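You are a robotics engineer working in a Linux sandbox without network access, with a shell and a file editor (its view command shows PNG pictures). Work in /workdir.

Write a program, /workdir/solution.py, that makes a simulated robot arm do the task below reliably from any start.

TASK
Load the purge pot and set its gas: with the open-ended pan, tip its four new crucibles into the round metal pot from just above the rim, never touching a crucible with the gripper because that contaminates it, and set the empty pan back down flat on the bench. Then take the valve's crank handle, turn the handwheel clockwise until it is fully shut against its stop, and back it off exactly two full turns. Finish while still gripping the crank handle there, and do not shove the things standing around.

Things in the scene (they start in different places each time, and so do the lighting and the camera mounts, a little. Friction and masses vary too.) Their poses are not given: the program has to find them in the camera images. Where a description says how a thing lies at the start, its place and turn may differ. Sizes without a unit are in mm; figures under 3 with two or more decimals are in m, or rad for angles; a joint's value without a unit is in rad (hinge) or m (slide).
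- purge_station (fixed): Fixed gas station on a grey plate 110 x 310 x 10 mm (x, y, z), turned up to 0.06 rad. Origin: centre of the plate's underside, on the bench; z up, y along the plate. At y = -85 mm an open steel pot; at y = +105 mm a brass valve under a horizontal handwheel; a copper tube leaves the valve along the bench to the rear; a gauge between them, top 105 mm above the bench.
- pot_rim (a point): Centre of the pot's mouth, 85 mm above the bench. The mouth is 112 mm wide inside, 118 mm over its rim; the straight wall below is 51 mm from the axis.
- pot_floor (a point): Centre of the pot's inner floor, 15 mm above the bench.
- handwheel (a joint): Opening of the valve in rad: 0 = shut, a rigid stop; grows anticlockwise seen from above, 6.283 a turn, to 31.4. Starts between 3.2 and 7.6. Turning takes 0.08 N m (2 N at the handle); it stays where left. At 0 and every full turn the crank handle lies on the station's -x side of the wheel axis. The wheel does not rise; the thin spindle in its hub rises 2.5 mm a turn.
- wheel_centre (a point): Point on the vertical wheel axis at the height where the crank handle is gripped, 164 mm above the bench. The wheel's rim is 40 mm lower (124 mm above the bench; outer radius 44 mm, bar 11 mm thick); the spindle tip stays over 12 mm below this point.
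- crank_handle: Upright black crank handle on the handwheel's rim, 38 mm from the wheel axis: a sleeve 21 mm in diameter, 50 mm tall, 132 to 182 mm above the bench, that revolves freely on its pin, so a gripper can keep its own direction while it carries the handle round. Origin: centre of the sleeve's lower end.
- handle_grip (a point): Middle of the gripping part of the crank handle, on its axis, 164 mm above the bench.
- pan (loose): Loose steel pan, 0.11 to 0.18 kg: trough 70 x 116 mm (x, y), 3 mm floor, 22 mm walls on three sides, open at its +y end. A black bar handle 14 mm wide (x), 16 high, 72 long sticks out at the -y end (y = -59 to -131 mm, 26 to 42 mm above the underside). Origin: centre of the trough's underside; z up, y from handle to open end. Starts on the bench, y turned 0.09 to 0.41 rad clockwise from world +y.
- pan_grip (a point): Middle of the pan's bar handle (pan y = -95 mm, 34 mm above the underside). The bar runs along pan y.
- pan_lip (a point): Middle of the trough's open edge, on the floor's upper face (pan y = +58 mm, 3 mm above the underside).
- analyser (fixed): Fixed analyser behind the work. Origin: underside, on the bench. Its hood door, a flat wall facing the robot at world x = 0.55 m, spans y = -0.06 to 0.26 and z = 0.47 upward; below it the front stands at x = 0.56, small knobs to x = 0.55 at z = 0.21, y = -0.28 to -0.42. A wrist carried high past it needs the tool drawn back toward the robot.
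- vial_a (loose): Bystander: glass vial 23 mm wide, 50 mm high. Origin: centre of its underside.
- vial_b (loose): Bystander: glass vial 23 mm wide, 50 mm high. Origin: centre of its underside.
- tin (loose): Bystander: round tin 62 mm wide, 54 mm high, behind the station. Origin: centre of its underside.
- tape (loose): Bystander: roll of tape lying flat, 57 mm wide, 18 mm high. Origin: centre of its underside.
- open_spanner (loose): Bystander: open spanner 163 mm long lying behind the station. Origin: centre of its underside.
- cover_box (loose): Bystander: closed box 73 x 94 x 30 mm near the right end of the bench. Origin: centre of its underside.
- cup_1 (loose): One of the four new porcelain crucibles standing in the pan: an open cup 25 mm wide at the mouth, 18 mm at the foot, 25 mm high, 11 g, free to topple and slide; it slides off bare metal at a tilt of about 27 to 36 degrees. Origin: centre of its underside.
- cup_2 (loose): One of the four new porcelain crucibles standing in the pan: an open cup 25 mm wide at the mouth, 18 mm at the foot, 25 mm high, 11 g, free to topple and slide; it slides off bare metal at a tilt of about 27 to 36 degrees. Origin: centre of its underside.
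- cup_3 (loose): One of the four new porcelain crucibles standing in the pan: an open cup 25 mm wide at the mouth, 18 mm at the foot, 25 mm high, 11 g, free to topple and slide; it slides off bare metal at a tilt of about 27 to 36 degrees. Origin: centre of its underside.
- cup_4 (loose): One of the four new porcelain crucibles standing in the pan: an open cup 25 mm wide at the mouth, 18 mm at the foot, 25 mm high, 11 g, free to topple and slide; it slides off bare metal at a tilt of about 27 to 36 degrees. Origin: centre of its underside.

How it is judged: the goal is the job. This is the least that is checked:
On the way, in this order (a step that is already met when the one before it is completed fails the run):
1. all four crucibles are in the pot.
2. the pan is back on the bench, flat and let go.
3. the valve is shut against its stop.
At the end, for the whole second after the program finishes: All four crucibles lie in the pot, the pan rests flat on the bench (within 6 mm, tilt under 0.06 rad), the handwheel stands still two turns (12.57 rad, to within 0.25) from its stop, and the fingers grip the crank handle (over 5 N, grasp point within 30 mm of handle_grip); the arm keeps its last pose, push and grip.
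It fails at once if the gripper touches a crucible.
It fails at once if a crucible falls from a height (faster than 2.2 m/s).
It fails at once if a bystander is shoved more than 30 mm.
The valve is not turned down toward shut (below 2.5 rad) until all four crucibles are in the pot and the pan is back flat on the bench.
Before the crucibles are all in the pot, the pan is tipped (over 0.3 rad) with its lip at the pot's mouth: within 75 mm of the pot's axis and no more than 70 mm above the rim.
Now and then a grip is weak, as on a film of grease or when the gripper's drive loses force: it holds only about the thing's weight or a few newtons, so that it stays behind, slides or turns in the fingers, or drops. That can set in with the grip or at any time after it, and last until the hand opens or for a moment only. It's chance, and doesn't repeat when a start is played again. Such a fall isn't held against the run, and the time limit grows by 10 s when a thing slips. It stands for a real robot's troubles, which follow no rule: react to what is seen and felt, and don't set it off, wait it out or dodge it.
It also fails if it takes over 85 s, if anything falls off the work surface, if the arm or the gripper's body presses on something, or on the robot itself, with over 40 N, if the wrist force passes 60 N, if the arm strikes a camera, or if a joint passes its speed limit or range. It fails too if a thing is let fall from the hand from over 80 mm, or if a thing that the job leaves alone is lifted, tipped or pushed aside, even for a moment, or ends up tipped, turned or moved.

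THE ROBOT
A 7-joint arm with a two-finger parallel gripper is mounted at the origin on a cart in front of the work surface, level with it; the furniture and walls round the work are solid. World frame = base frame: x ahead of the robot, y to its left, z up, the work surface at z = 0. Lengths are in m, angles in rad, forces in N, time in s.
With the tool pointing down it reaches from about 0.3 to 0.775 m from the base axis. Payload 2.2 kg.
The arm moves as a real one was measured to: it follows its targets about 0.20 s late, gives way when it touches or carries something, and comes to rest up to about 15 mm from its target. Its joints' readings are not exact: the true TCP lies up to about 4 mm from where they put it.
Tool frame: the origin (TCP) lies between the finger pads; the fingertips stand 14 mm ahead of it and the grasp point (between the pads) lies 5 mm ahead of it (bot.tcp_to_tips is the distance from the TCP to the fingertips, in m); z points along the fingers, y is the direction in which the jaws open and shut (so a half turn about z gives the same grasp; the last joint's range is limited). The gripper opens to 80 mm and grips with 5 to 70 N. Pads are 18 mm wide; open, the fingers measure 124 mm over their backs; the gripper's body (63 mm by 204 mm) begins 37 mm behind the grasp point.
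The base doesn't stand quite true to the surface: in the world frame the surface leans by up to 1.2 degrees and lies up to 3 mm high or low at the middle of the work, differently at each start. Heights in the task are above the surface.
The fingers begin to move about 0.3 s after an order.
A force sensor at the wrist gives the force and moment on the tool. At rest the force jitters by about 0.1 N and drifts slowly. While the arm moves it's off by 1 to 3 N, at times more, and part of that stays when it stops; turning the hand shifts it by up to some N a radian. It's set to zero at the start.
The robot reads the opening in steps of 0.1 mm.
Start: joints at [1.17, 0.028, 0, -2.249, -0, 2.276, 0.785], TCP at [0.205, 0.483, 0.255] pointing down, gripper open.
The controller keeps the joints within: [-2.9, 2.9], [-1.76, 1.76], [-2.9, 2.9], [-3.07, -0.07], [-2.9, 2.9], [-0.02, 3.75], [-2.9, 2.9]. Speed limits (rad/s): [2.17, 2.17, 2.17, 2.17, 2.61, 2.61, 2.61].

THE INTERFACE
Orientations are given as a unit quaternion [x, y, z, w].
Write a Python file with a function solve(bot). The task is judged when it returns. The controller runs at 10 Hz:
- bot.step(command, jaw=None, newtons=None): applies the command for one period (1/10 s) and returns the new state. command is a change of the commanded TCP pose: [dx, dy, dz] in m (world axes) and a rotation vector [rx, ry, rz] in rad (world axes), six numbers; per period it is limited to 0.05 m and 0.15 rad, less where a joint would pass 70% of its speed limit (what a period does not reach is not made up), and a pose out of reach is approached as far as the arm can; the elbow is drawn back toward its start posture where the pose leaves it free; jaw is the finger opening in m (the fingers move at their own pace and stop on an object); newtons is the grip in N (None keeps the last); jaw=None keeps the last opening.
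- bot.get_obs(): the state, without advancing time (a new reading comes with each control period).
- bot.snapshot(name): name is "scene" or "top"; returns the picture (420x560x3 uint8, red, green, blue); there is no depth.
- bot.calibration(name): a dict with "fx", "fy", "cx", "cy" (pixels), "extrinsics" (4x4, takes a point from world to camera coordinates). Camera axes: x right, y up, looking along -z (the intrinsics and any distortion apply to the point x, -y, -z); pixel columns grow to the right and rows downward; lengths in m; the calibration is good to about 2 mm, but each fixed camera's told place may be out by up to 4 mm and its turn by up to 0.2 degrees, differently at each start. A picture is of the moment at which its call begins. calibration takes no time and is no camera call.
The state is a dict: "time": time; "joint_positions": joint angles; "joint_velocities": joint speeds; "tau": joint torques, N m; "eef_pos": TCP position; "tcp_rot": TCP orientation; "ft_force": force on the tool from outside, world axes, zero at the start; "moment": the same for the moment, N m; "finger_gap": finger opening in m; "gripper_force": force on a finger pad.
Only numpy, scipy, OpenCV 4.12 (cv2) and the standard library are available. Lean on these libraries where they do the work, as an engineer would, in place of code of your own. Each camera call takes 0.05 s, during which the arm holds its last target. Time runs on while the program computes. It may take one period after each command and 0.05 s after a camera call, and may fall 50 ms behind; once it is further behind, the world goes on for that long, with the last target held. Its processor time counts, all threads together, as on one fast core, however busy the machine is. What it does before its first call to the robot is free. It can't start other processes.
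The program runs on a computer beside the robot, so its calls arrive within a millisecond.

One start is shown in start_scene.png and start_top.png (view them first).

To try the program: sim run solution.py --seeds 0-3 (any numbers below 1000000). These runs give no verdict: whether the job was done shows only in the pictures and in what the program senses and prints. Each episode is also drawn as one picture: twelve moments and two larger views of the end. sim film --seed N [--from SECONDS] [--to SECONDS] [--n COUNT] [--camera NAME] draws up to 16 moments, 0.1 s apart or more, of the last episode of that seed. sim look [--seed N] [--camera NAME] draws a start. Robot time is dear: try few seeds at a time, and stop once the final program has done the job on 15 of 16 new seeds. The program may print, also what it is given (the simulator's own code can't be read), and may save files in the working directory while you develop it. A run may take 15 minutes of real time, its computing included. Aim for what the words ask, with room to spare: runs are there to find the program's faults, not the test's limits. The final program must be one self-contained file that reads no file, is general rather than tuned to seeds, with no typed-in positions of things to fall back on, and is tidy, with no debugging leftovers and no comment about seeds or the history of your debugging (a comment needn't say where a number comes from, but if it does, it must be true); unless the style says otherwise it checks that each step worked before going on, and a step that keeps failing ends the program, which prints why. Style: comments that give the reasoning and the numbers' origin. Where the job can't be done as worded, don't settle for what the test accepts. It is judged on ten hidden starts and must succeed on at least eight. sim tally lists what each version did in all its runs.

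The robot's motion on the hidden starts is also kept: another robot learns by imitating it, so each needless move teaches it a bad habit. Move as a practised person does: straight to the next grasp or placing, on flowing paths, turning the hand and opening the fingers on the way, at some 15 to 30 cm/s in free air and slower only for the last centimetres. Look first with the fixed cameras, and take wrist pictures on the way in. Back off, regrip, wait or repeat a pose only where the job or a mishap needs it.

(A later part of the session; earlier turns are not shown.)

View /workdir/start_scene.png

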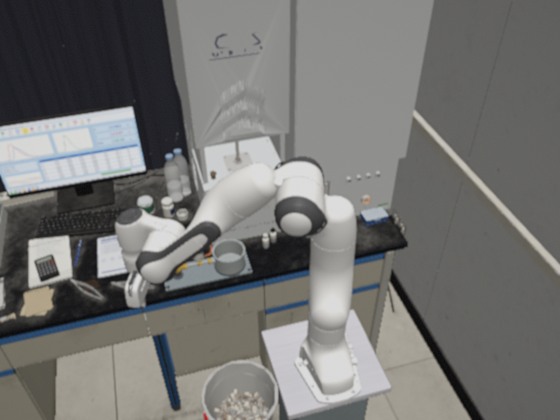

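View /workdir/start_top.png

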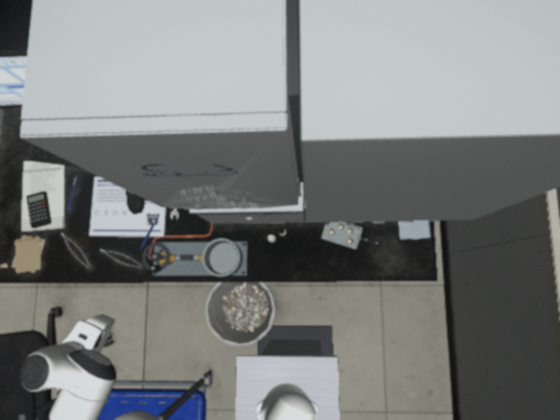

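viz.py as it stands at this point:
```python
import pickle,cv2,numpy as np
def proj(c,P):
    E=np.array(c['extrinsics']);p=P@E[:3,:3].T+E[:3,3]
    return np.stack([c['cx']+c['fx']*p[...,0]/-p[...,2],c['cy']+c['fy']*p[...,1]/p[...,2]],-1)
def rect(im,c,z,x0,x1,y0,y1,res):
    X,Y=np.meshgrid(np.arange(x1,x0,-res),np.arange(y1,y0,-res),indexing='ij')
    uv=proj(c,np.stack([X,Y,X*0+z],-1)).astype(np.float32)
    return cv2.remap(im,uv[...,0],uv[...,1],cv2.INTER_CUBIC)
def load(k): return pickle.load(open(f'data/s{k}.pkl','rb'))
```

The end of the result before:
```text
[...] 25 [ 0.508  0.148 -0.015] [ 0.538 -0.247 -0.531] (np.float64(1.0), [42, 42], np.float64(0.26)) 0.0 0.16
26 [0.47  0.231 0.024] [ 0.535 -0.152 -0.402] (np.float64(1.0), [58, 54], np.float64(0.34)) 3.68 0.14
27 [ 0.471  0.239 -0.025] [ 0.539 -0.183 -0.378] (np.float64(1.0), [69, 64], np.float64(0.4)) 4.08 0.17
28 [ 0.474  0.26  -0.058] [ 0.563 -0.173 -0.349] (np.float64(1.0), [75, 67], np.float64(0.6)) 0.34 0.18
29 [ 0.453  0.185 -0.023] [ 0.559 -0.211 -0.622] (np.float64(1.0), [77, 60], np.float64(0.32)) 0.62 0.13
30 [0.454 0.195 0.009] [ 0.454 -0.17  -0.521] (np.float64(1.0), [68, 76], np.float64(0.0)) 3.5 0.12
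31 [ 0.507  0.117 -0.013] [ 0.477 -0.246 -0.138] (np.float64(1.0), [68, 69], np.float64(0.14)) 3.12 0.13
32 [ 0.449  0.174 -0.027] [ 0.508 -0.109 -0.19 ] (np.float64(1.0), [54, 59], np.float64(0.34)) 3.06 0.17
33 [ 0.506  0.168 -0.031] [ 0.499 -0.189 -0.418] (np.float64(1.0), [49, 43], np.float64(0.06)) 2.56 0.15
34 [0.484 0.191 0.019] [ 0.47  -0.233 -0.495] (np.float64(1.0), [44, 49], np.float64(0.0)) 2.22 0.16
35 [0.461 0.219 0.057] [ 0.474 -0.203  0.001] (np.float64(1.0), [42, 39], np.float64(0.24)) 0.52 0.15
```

```bash
cd /workdir; cat > wrap.txt <<'E'

_solve = solve
def solve(bot):
    import pickle, sys, traceback
    log=[]; pics=[]
    class P:
        tcp_to_tips=bot.tcp_to_tips
        def calibration(s,n): return bot.calibration(n)
        def get_obs(s): return bot.get_obs()
        def snapshot(s,n):
            im=bot.snapshot(n); pics.append((len(log),n,im,bot.calibration(n))); return im
        def step(s,c,jaw=None,newtons=None):
            o=bot.step(c,jaw,newtons); f=sys._getframe(1); names=[]; pose=f.f_locals['pose']
            while f: names.append(f.f_code.co_name); f=f.f_back
            log.append((o,np.array(pose),jaw,'<'.join(n for n in names[1:5] if n not in('follow','solve'))))
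            if SNAP and len(log)%SNAP==0: s.snapshot('top')
            return o
    try: _solve(P())
    except Exception: print(traceback.format_exc())
    pickle.dump((log,pics),open('logs/TAG.pkl','wb'))
E
cat > dev.sh <<'E'
#!/bin/bash
# dev.sh SNAP seed...
snap=$1; shift; mkdir -p logs
for s in "$@"; do ( (cat ${SRC:-solution.py}; echo "SNAP=$snap"; cat ${EXTRA:-/dev/null}; sed "s/TAG/$s/" wrap.txt) > dev_$s.py; sim run dev_$s.py --seeds $s; rm dev_$s.py ) ; done
E
chmod +x dev.sh
cat > show.py <<'E'
import sys,pickle,numpy as np,solution as S
np.set_printoptions(precision=0,suppress=True,linewidth=220)
def rows(tag):
    log,pics=pickle.load(open(f'logs/{tag}.pkl','rb')); a=S.Arm.__new__(S.Arm); out=[]
    for i,(o,p,j,n) in enumerate(log):
        a.read(o); out.append(dict(t=o['time'],ref=p,pose=a.pose,err=a.pose-log[max(i-2,0)][1],F=a.force,M=a.moment,gap=a.gap,gf=o['gripper_force'],n=n,q=o['joint_positions']))
    return out,pics
f=lambda v,k=1:' '.join('%4.0f'%(x*k) for x in v)
if __name__=='__main__':
  R,_=rows(sys.argv[1]); t0,t1,st=float(sys.argv[2]),float(sys.argv[3]),int(sys.argv[4])
  for r in R[::st]:
    if t0<=r['t']<=t1: print('%5.2f'%r['t'],f(r['pose'],1e3),'|e',f(r['err'],1e3),'|F',f(r['F'],10),'|M',f(S.rot_z(r['pose'][3]).T@r['M'],100),'| %.1f %.0f q4 %.2f'%(r['gap']*1e3,r['gf'],r['q'][3]),r['n'][:24])
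E
./dev.sh 5 0; python3 show.py 0 0 99 2
```

```text
seed 0: ran (33.99 s, 0.09 s of it while the program computed)
  peaks (forces smoothed over 0.04 s; joint_speed as a share of its limit): {'wrist_N': 51.54, 'joint_speed': 0.7}
  printed:
    [ 0.46262288  0.23262049 -0.06021034] [ 0.46516385 -0.25093356 -0.17962309] 0.0
    take True 0.013446999999999999 5.5917
    poured 15.6417
    grip True 0.02034 [ 0.00012634  0.00161507  0.00096219 -0.00059337 -0.00058476]
    stop -0.005924705153061538 -0.3455742201314753 9.895459427489142
    0.027 0.045 0.057 0.065 0.069 0.07 0.07 0.071 0.072 0.074 
seed 0 drawn, picture: /workdir/pics/film_40_0.png
1 run
 0.24  205  483  250 -401    1 |e   -2    4    0   -1   -2 |F   -1    0    0 |M    0    1    1 | 80.5 0 q4 -2.25 move<approach<take_pan
 0.44  207  481  249 -407   -3 |e    1    1   -1   -7   -6 |F   -4    4    5 |M    4    5   -1 | 80.5 0 q4 -2.25 move<approach<take_pan
 0.64  218  465  244 -404   -3 |e    3    5   -5  -10  -18 |F  -10   25    1 |M    7   10   -0 | 64.7 0 q4 -2.29 move<approach<take_pan
 0.89  244  419  244 -393   26 |e   10    1   -4   -9  -15 |F   -6   -0  -14 |M    6    1   -1 | 50.2 0 q4 -2.41 move<approach<take_pan
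 1.09  259  374  246 -380   59 |e    4    6   -0  -10  -13 |F   -7    8    1 |M    4    5    0 | 50.1 0 q4 -2.53 move<approach<take_pan
 1.34  284  306  245 -365  102 |e    7  -12    0   -9    0 |F   -2   -3  -16 |M  -10   -8   -1 | 49.9 0 q4 -2.67 move<approach<take_pan
 1.54  298  264  244 -349  132 |e   -1   -3    1   -6   -0 |F   -9   12   -0 |M   -1    3    1 | 49.9 0 q4 -2.74 move<approach<take_pan
 1.74  316  220  241 -330  161 |e   -3    3    0   -1   -2 |F    0   14    2 |M    5    4    0 | 49.9 0 q4 -2.79 move<approach<take_pan
 1.99  341  158  237 -319  199 |e    2   -8    0   -3    5 |F    2    6    3 |M   -1   -2    0 | 49.9 0 q4 -2.83 move<approach<take_pan
 2.19  353  118  232 -302  229 |e   -4    2    2    0    5 |F  -12   10    1 |M    4    5    1 | 49.9 0 q4 -2.84 move<approach<take_pan
 2.44  368   55  220 -283  280 |e   -6   -9   -1    5   25 |F    0    2  -13 |M  -11   -2   -2 | 49.9 0 q4 -2.84 move<approach<take_pan
 2.64  377   15  214 -262  308 |e  -11    2    3   12   21 |F   -4    5    2 |M    1    3    1 | 49.9 0 q4 -2.82 move<approach<take_pan
 2.84  391  -33  203 -253  344 |e  -10    6    4    7   26 |F   -5    2    9 |M    1    3    2 | 49.9 0 q4 -2.76 move<approach<take_pan
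 3.09  407  -91  181 -251  385 |e   -6   -1   -3   -5   36 |F    1   12   11 |M   -4   -2   -1 | 49.9 0 q4 -2.65 move<approach<take_pan
 3.29  412 -117  163 -242  379 |e  -10   24   -4   -9   -2 |F   -4   -2   -9 |M   -7    7    3 | 49.9 0 q4 -2.59 move<approach<take_pan
 3.54  430 -153  163 -223  345 |e    0   39   14   -4  -66 |F    7    6  -13 |M    7   -2   -3 | 49.9 0 q4 -2.50 move<approach<take_pan
 3.74  434 -210  161 -200  343 |e   -2   32   31    5  -99 |F   -4    2   10 |M    6    2    1 | 49.9 0 q4 -2.38 move<approach<take_pan
 3.94  433 -276  136 -202  421 |e  -10   16   26  -10  -51 |F  -10   -2   -4 |M  -10    2    1 | 49.9 0 q4 -2.21 move<approach<take_pan
 4.19  439 -315   83 -199  525 |e   -8   10   -8  -16   33 |F    1  -23   -1 |M  -15    6    2 | 49.9 0 q4 -2.04 move<approach<take_pan
 4.39  450 -316   58 -164  541 |e    1   20   -8   16   42 |F   -8   10   -7 |M   -2    2    2 | 49.9 0 q4 -1.98 move<approach<take_pan
 4.64  455 -327   51 -159  510 |e    6   11    1   20   10 |F    4   -0    4 |M   -3    1   -1 | 49.9 0 q4 -1.94 move<approach<take_pan
 4.84  451 -333   41 -170  500 |e    2    4    5   10    0 |F   -5   -5    4 |M   -7    4    0 | 49.9 0 q4 -1.93 grip<take_pan
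 5.04  450 -332   32 -174  505 |e    0    5   -1    6    5 |F   -3   -2    1 |M   -2    3    1 | 49.9 0 q4 -1.92 grip<take_pan
 5.29  450 -334   28 -176  503 |e    1    3   -5    3    3 |F   -2   -2    1 |M   -5    4    1 | 29.4 0 q4 -1.91 grip<take_pan
 5.49  451 -337   32 -177  499 |e    2    1   -1    3   -1 |F   -4   -1  -10 |M  -28    3    1 | 13.4 70 q4 -1.91 grip<take_pan
 5.74  451 -337   31 -178  498 |e    2    0   -2    2   -2 |F   -1   -5   -4 |M  -15    4    2 | 13.4 70 q4 -1.91 pour
 5.94  451 -336   34 -178  507 |e    1    2   -2    2    3 |F    3    0  -25 |M  -41    1    1 | 13.4 70 q4 -1.91 pour
 6.14  451 -337   49 -173  525 |e    1    2   -4    6   -4 |F   -8    5  -19 |M  -37    2    0 | 13.4 70 q4 -1.91 pour
 6.39  451 -342   74 -169  547 |e    1   -3   -3    9  -16 |F   -5   -6  -22 |M  -45    3    1 | 13.4 70 q4 -1.89 pour
 6.59  452 -339   94 -175  583 |e    2   -2   -7    4  -12 |F  -10  -11  -25 |M  -44    5    3 | 13.4 70 q4 -1.89 pour
 6.84  453 -315  114 -182  619 |e    6    3   -1    4   13 |F    2   -7   -8 |M  -38    5    4 | 13.4 70 q4 -1.95 pour
 7.04  450 -282  121 -190  618 |e    7   -4    1   11   24 |F   -3  -14  -10 |M  -44    1    1 | 13.4 70 q4 -2.06 pour
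 7.24  443 -237  125 -206  604 |e    7   -2    2   12   25 |F    1    2  -30 |M  -45   -1    0 | 13.4 70 q4 -2.21 pour
 7.49  431 -182  131 -227  578 |e    1    9    3    7   15 |F   -6    7   -6 |M  -36    4    2 | 13.4 70 q4 -2.38 pour
 7.69  424 -148  134 -248  559 |e   -1   -1    2    2   12 |F  -13   -4  -15 |M  -47    0    1 | 13.4 70 q4 -2.48 pour
 7.94  418  -93  140 -267  542 |e   -1   11    5    0   11 |F   -9   13   -5 |M  -27    5    6 | 13.4 70 q4 -2.61 pour
 8.14  411  -57  142 -283  520 |e   -2    2    3    1    4 |F  -13   -1  -18 |M  -31    4    3 | 13.4 70 q4 -2.68 pour
 8.34  406  -31  147 -296  488 |e   -3   -4    3   -1    1 |F  -10   -7  -14 |M  -36    3    3 | 13.4 70 q4 -2.73 pour
 8.59  407  -11  162 -300  391 |e   -1    1    7   -0   -3 |F   -3   -1  -29 |M  -28    1    1 | 13.4 70 q4 -2.75 pour
 8.79  407   -3  172 -311  279 |e   -4    1    2  -11   26 |F    5   -2  -21 |M  -25   -0    0 | 13.4 70 q4 -2.75 pour
 9.04  406    9  180 -309  102 |e   -8    3   -3   -9  -11 |F   -6    3  -12 |M  -12    1    0 | 13.4 70 q4 -2.71 pour
 9.24  411   13  185 -307   23 |e   -5   -0   -7   -7   -3 |F   -1    3  -25 |M  -13   -3   -1 | 13.4 70 q4 -2.67 pour
 9.44  415   16  194 -306  -37 |e   -3   -3   -4   -6    0 |F   -5    3  -10 |M  -10   -2    0 | 13.4 70 q4 -2.64 pour
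 9.69  417   25  204 -304 -102 |e   -2   -0   -1   -4   -2 |F    2   -3  -20 |M   -5    0   -0 | 13.4 70 q4 -2.60 pour
 9.89  418   30  208 -303 -157 |e   -3   -1   -2   -3    6 |F  -11   -3  -21 |M   -3    1    1 | 13.4 70 q4 -2.58 pour
10.14  422   39  215 -302 -236 |e   -2    0   -1   -2   -9 |F    2    9  -26 |M    6   -1    1 | 13.4 70 q4 -2.53 pour
10.34  425   45  218 -301 -279 |e   -1   -1   -2   -1    9 |F   -4    1  -22 |M    7    0    0 | 13.4 70 q4 -2.50 pour
10.54  427   46  218 -302 -296 |e    0   -1   -3   -2    4 |F   -0   -0  -20 |M    6   -0    1 | 13.4 70 q4 -2.48 pour
10.79  427   45  219 -302 -304 |e    1   -2   -2   -2   -4 |F   -7   -3  -19 |M    4   -0   -1 | 13.4 70 q4 -2.48 pour
10.99  427   46  220 -302 -306 |e    1   -2   -1   -2   -6 |F   -3    3  -22 |M    6    0   -1 | 13.4 70 q4 -2.48 pour
11.24  429   41  220 -314 -305 |e    3   -5   -0  -14  -17 |F   -7    6  -22 |M    3    6   -3 | 13.4 70 q4 -2.48 pour
11.44  432   34  214 -313 -230 |e    9   -1   -2  -13  -34 |F    2    3  -29 |M    6   -4    0 | 13.4 70 q4 -2.51 pour
11.64  426   16  201 -307  -42 |e    9   -0   -5   -7  -32 |F    4   -3    3 |M    2   -1    0 | 13.4 70 q4 -2.59 pour
11.89  412  -15  191 -305  143 |e   -1  -12   -1   -7  -18 |F   -2  -11  -23 |M  -13    4    1 | 13.4 70 q4 -2.68 pour
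12.09  409  -34  187 -290  245 |e   -5   -1    6   -1  -14 |F    8   14  -15 |M   -4    1    0 | 13.4 70 q4 -2.69 pour
12.34  410  -86  177 -269  334 |e   -9   -5    4    3   27 |F   -4    2  -14 |M  -32    2   -0 | 13.4 70 q4 -2.65 pour
12.54  417 -133  171 -254  360 |e   -9    6    7   -3   11 |F   -5   17   -8 |M  -21    8    3 | 13.4 70 q4 -2.56 pour
12.74  428 -188  166 -233  384 |e   -5    7   11   -3   -6 |F   -7    0   -3 |M  -17    4    0 | 13.4 70 q4 -2.41 pour
12.99  437 -257  151 -212  416 |e   -3   -5    5   -2  -16 |F   -7  -15  -13 |M  -29    6    2 | 13.4 70 q4 -2.21 pour
13.19  444 -293  135 -195  447 |e   -2    9   -2   -5  -23 |F   -2    4   -9 |M  -26    5    0 | 13.4 70 q4 -2.08 pour
13.44  451 -328  115 -182  479 |e    0    1   -9   -2  -11 |F   -9    2   -5 |M  -31    3   -1 | 13.4 70 q4 -1.94 pour
13.64  451 -336   92 -178  500 |e    0    1   -2   -1    4 |F  -12   -4  -15 |M  -28    6    2 | 13.4 70 q4 -1.90 pour
13.84  452 -333   63 -175  506 |e    1    5    2    2    9 |F  -10   -3  -12 |M  -27    5    1 | 13.4 70 q4 -1.89 pour
14.09  454 -333   42 -178  503 |e    2    4   -5   -0    6 |F  -10    3  -10 |M  -30    6    2 | 13.4 70 q4 -1.88 pour
14.29  455 -336   37 -183  508 |e    4    1   -0   -5   12 |F   -3    3  -10 |M  -27    4    1 | 13.4 70 q4 -1.88 pour
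14.54  454 -337   32 -179  512 |e    3    0    3   -1   16 |F   -3   -3   -4 |M   -4    4   -5 | 13.4 70 q4 -1.88 settle<pour
14.74  454 -337   31 -164  511 |e    3    1    1   14   15 |F    1   -3   12 |M   33   -1  -13 | 13.4 70 q4 -1.88 settle<pour
14.94  455 -337   30 -162  510 |e    4    1    1   15   13 |F    4   -2   22 |M   60   -1  -17 | 13.4 70 q4 -1.88 settle<pour
15.19  454 -337   29 -172  510 |e    3    0   -0    6   13 |F    5    4   33 |M   85    2  -18 | 13.4 70 q4 -1.88 settle<pour
15.39  455 -337   29 -172  509 |e    4    0   -0    6   13 |F    2    0   32 |M   87    7  -12 | 13.4 70 q4 -1.88 release<pour
15.64  454 -340   29 -165  500 |e    3   -2   -1   13    4 |F    5   -1    3 |M    0    3    0 | 24.3 0 q4 -1.88 release<pour
15.84  454 -341   28 -165  497 |e    3   -4   -1   12    1 |F   -2    4    1 |M   -3    4   -0 | 39.3 0 q4 -1.88 move<set_valve
16.04  455 -343   35 -170  492 |e    5   -5   -6    7   -5 |F    3   -6   -5 |M   -7    5    1 | 46.2 0 q4 -1.88 move<set_valve
16.29  455 -344   72 -175  486 |e    9   -6   -3    2  -10 |F    6  -16   -3 |M   -9    2    0 | 54.9 0 q4 -1.91 move<set_valve
16.49  451 -333  112 -202  496 |e    8   -6   -5   -1   -1 |F   -2   -4    5 |M   -5    1    0 | 55.0 0 q4 -1.97 move<set_valve
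16.74  440 -297  146 -269  498 |e    1    5    4   -7    2 |F   -4    8   10 |M    4    9    5 | 55.0 0 q4 -2.10 move<set_valve
16.94  436 -261  154 -352  498 |e    0   -2    2   15    1 |F    0  -14   -0 |M   -5    2    2 | 55.0 0 q4 -2.22 move<set_valve
17.14  437 -214  154 -465  502 |e    4   -2   -5   14    5 |F    6    9    8 |M   -5    1   -0 | 55.0 0 q4 -2.36 move<set_valve
17.39  433 -157  165 -591  494 |e    2    9   -2   -1   -3 |F    2    2   -2 |M    1    2    0 | 55.0 0 q4 -2.51 move<set_valve
17.59  427 -122  175 -696  496 |e   -0   -2    1    7   -2 |F   -5   -1   -4 |M   -6   -1   -0 | 55.0 0 q4 -2.61 move<set_valve
17.84  424  -61  183 -828  493 |e   -0   12    2  -14   -5 |F    9   14    5 |M    8    9    7 | 55.0 0 q4 -2.71 move<set_valve
18.04  419  -22  189 -922  489 |e   -2    4    0    5   -9 |F   -2   -2    4 |M    1    2    2 | 55.0 0 q4 -2.77 move<set_valve
18.24  416   16  196 -1035  491 |e   -2   -4    0    4   -7 |F  -15  -24  -10 |M   -4   -3   -2 | 55.0 0 q4 -2.80 move<set_valve
18.49  412   74  206 -1161  497 |e   -3    7    3  -10   -2 |F    1   -3    2 |M    3    1   -0 | 55.0 0 q4 -2.82 move<set_valve
18.69  409  113  212 -1264  502 |e   -4   -1    1   -0    3 |F    1   -4   -2 |M   -0   -2   -2 | 55.0 0 q4 -2.82 move<set_valve
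18.94  404  158  219 -1372  504 |e   -5   -2    1    3    5 |F    7    6    1 |M    0    4    3 | 55.0 0 q4 -2.82 move<set_valve
19.14  403  194  225 -1459  509 |e   -4  -13   -0   26    9 |F   -4  -24    7 |M    2   -7   -6 | 55.0 0 q4 -2.78 move<set_valve
19.34  401  248  230 -1529  500 |e   -4  -10    1   25    0 |F    5   -9  -18 |M    5    7    1 | 55.0 0 q4 -2.70 move<set_valve
19.59  399  291  229 -1562  505 |e   -6   -6    1    9    5 |F    2    6    2 |M    1    7    2 | 55.0 0 q4 -2.61 move<set_valve
19.79  404  300  217 -1563  504 |e   -4  -15   -3    7    4 |F   -4   -5    3 |M    0    0   -2 | 55.0 0 q4 -2.58 move<set_valve
20.04  420  307  196 -1564  507 |e    2  -14   -4    7    7 |F    2   -7   -1 |M    3    2   -0 | 55.0 0 q4 -2.53 move<set_valve
20.24  426  314  186 -1566  506 |e    2   -7   -1    5    6 |F    0   -8    3 |M    4    3    0 | 55.0 0 q4 -2.51 move<set_valve
20.44  430  318  174 -1568  500 |e   -1   -4   -0    2    0 |F    4    1    6 |M    3    5    0 | 55.0 0 q4 -2.50 move<set_valve
20.69  435  317  167 -1572  497 |e    1   -4    1   -1   -3 |F   10   -7   -1 |M    5    1   -1 | 55.0 0 q4 -2.49 grip<set_valve
20.89  435  320  168 -1572  499 |e    1   -1    2   -1   -1 |F    5  -11    2 |M    3    3   -0 | 48.8 0 q4 -2.48 grip<set_valve
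21.14  434  323  167 -1570  500 |e   -0    1    1    0   -0 |F    4   -4    4 |M    3    3   -1 | 24.3 0 q4 -2.48 grip<set_valve
21.34  435  323  167 -1571  499 |e    0    2    1   -1   -1 |F  -28  -23   15 |M  -50  -23  -16 | 20.3 50 q4 -2.48 grip<set_valve
21.54  435  323  167 -1572  498 |e    0    2    1   -2   -2 |F  -36  -47   31 |M  -46  -73  -42 | 20.3 50 q4 -2.49 set_valve<main
21.79  433  326  167 -1576  498 |e    1   -4    1   -5   -2 |F  -42  -53   64 |M  -29  -97  -51 | 20.3 50 q4 -2.48 set_valve<main
21.99  431  339  167 -1574  499 |e   -1   -6    1   -3   -1 |F   -3  -42   15 |M    1  -86  -32 | 20.3 50 q4 -2.47 set_valve<main
22.24  439  362  168 -1569  492 |e   -2   -2    2    2   -8 |F  -23  -23    9 |M  -24  -77  -17 | 20.3 50 q4 -2.40 set_valve<main
22.44  451  372  168 -1573  491 |e   -7   -3    2   -2   -9 |F  -33   -6    9 |M  -39  -62   -4 | 20.3 50 q4 -2.34 set_valve<main
22.64  470  376  169 -1585  495 |e   -9    1    3  -14   -5 |F  -36   18    7 |M  -43  -17   24 | 20.3 50 q4 -2.29 set_valve<main
22.89  491  369  169 -1583  500 |e   -6    5    3  -12   -0 |F   15   64  -16 |M   -2   59   54 | 20.3 50 q4 -2.25 set_valve<main
23.09  504  355  169 -1581  500 |e   -3    9    3  -10   -0 |F  -41    9   46 |M  -29   -7   10 | 20.3 50 q4 -2.24 set_valve<main
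23.34  507  333  168 -1583  505 |e    3    8    2  -12    5 |F   -3   24   29 |M    3   38   24 | 20.3 50 q4 -2.28 set_valve<main
23.54  501  319  168 -1588  509 |e   10   10    2  -17    9 |F   47   17  -11 |M   48   23   15 | 20.3 50 q4 -2.33 set_valve<main
23.74  486  305  167 -1582  512 |e   15    4    1  -11   12 |F   50  -22  -16 |M   61  -19  -20 | 20.3 50 q4 -2.39 set_valve<main
23.99  464  302  167 -1579  506 |e   12   -3    1   -8    6 |F   25  -74    8 |M   45  -97  -65 | 20.3 50 q4 -2.46 set_valve<main
24.19  450  307  167 -1584  505 |e   13  -12    1  -13    5 |F  -39 -134   84 |M    0 -233 -128 | 20.3 50 q4 -2.48 set_valve<main
24.44  437  319  167 -1582  503 |e    5  -14    1  -11    3 |F -120 -126  135 |M  -92 -225 -113 | 20.3 50 q4 -2.49 set_valve<main
24.64  431  333  167 -1574  502 |e   -0   -8    1   -3    2 |F   52  -10  -44 |M   54  -46  -13 | 20.3 50 q4 -2.48 set_valve<main
24.84  431  340  167 -1572  500 |e   -1   -6    1   -1   -0 |F   22  -30  -13 |M   14  -72  -24 | 20.3 50 q4 -2.47 set_valve<main
25.09  431  342  167 -1572  497 |e   -2  -10    1   -1   -3 |F  -88 -108  115 |M  -60 -226  -98 | 20.3 50 q4 -2.46 set_valve<main
25.29  431  342  167 -1571  498 |e   -2  -10    1   -0   -2 |F -109 -102  122 |M  -97 -208  -91 | 20.3 50 q4 -2.46 set_valve<main
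25.54  431  341  167 -1568  498 |e   -0    0    1    3   -2 |F  -23   12   15 |M  -36   27   17 | 20.3 50 q4 -2.47 set_valve<main
25.74  431  337  167 -1565  495 |e   -4   16    1    6   -5 |F -129   25   86 |M -165   38   25 | 20.3 50 q4 -2.47 set_valve<main
25.94  434  326  167 -1578  476 |e  -16   20    1   -7  -24 |F -304  -82  262 |M -329 -194  -61 | 20.3 50 q4 -2.49 set_valve<main
26.19  459  302  167 -1593  467 |e  -11    1    1  -22  -33 |F  -26   -5  -22 |M  -19  -35   11 | 20.3 50 q4 -2.48 set_valve<main
26.39  482  303  168 -1595  481 |e   -8   -4    2  -24  -19 |F   -8  -51   -0 |M  -19 -114  -26 | 20.3 50 q4 -2.42 set_valve<main
26.64  500  317  168 -1580  494 |e   -3   -6    2   -9   -6 |F   12  -37  -10 |M   16 -103  -37 | 20.3 50 q4 -2.34 set_valve<main
26.84  506  332  169 -1563  501 |e   -0  -13    3    7    1 |F   27  -47  -26 |M   51  -74  -36 | 20.3 50 q4 -2.29 set_valve<main
27.04  505  351  169 -1562  509 |e    7  -12    3    9    9 |F   83  -23  -25 |M  115  -24  -10 | 20.3 50 q4 -2.26 set_valve<main
27.29  485  374  169 -1555  505 |e    4   -1    3   16    5 |F   19  -39   -7 |M   19  -79  -36 | 20.3 50 q4 -2.26 set_valve<main
27.49  468  377  169 -1554  507 |e    8    1    3   17    7 |F   35    2   -1 |M   42    7   -1 | 20.3 50 q4 -2.29 set_valve<main
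27.74  448  371  168 -1555  513 |e    6    6    2   16   13 |F   17   18   -5 |M   13   74   23 | 20.3 50 q4 -2.35 set_valve<main
27.94  438  361  168 -1560  512 |e    6   14    2   10   12 |F  -27   43    1 |M  -58  120   53 | 20.3 50 q4 -2.40 set_valve<main
28.14  432  348  167 -1581  502 |e   -1   22    1  -10    2 |F  -82   57   42 |M -131   75   53 | 20.3 50 q4 -2.45 set_valve<main
28.39  432  332  167 -1581  478 |e  -13   23    1  -10  -22 |F -250  -24  190 |M -295  -90   -8 | 20.3 50 q4 -2.48 set_valve<main
28.59  440  316  167 -1583  451 |e  -25   15    1  -12  -49 |F -306 -167  260 |M -300 -378 -124 | 20.3 50 q4 -2.50 set_valve<main
28.84  478  302  167 -1599  469 |e   -8   -3    1  -28  -31 |F  -21  -34  -15 |M  -22  -78  -12 | 20.3 50 q4 -2.43 set_valve<main
29.04  495  311  168 -1589  490 |e   -6   -8    2  -18  -10 |F    9  -51  -10 |M    6 -112  -43 | 20.3 50 q4 -2.37 set_valve<main
29.24  505  326  168 -1569  497 |e   -2  -14    2    2   -3 |F   43  -65  -34 |M   49  -79  -46 | 20.3 50 q4 -2.31 set_valve<main
29.49  506  349  169 -1565  508 |e    5  -10    3    6    8 |F   70  -18  -26 |M   97  -18  -17 | 20.3 50 q4 -2.26 set_valve<main
29.69  492  370  169 -1560  509 |e    7   -4    3   11    9 |F   10  -43   -0 |M   15  -76  -41 | 20.3 50 q4 -2.25 set_valve<main
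29.94  467  377  169 -1557  507 |e    3    0    3   13    7 |F   32  -15   -6 |M   39  -10  -16 | 20.3 50 q4 -2.29 set_valve<main
30.14  456  375  168 -1559  509 |e    9    5    2   12    9 |F   27    9   -1 |M   27   66   13 | 20.3 50 q4 -2.33 set_valve<main
30.34  445  369  168 -1561  511 |e    9   10    2   10   11 |F   19   26  -18 |M   -1   98   29 | 20.3 50 q4 -2.36 set_valve<main
30.59  437  360  168 -1569  506 |e    5   12    2    2    6 |F    3   29   -5 |M  -25   92   35 | 20.3 50 q4 -2.41 set_valve<main
30.79  434  355  167 -1578  502 |e    3   14    1   -7    2 |F  -17   37   11 |M  -37   75   34 | 20.3 50 q4 -2.43 set_valve<main
31.04  432  349  167 -1587  497 |e    1   14    1  -16   -3 |F  -27   27   15 |M  -46   54   31 | 20.3 50 q4 -2.45 set_valve<main
31.24  432  346  167 -1585  495 |e   -0   15    1  -14   -5 |F  -31   30   17 |M  -54   51   30 | 20.3 50 q4 -2.45 set_valve<main
31.44  431  343  167 -1581  494 |e   -1   14    1  -10   -6 |F  -36   22   23 |M  -55   49   27 | 20.3 50 q4 -2.46 set_valve<main
31.69  431  341  167 -1576  493 |e   -2   13    1   -6   -7 |F  -35   23   17 |M  -52   46   23 | 20.3 50 q4 -2.47 set_valve<main
31.89  431  339  167 -1571  493 |e   -2   13    1   -1   -7 |F  -26   19   11 |M  -46   50   22 | 20.3 50 q4 -2.47 set_valve<main
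32.14  431  339  167 -1570  494 |e   -2   13    1    1   -6 |F  -22   18    9 |M  -41   53   21 | 20.3 50 q4 -2.47 set_valve<main
32.34  431  339  167 -1570  494 |e   -2   12    1    1   -6 |F  -21   18    8 |M  -40   54   21 | 20.3 50 q4 -2.47 set_valve<main
32.54  431  339  167 -1570  495 |e   -2   12    1    1   -5 |F  -22   19    7 |M  -43   56   22 | 20.3 50 q4 -2.47 set_valve<main
```

View /workdir/pics/film_40_0.png

```bash
cd /workdir; cat > pics.py <<'E'
import sys; from show import rows; from viz import *
R,pics=rows(sys.argv[1]); t0,t1=float(sys.argv[2]),float(sys.argv[3]); y0,y1=(float(sys.argv[4]),float(sys.argv[5])) if len(sys.argv)>4 else (-.42,.45)
ims=[]
for i,n,im,c in pics:
    t=R[i-1]['t'] if i else 0
    if t0<=t<=t1:
        r=rect(im,c,.05,.33,.6,y0,y1,(y1-y0)/560)[...,::-1].copy(); cv2.putText(r,'%.1f'%t,(3,14),0,.5,(0,255,255)); ims.append(r)
ims=ims[::max(1,len(ims)//24+(len(ims)%24>0))]
while len(ims)%3: ims.append(ims[0]*0)
cv2.imwrite('/tmp/a.png',np.vstack([np.hstack(ims[i:i+3]) for i in range(0,len(ims),3)]))
E
python3 pics.py 0 6 18.5
```

View /tmp/a.png

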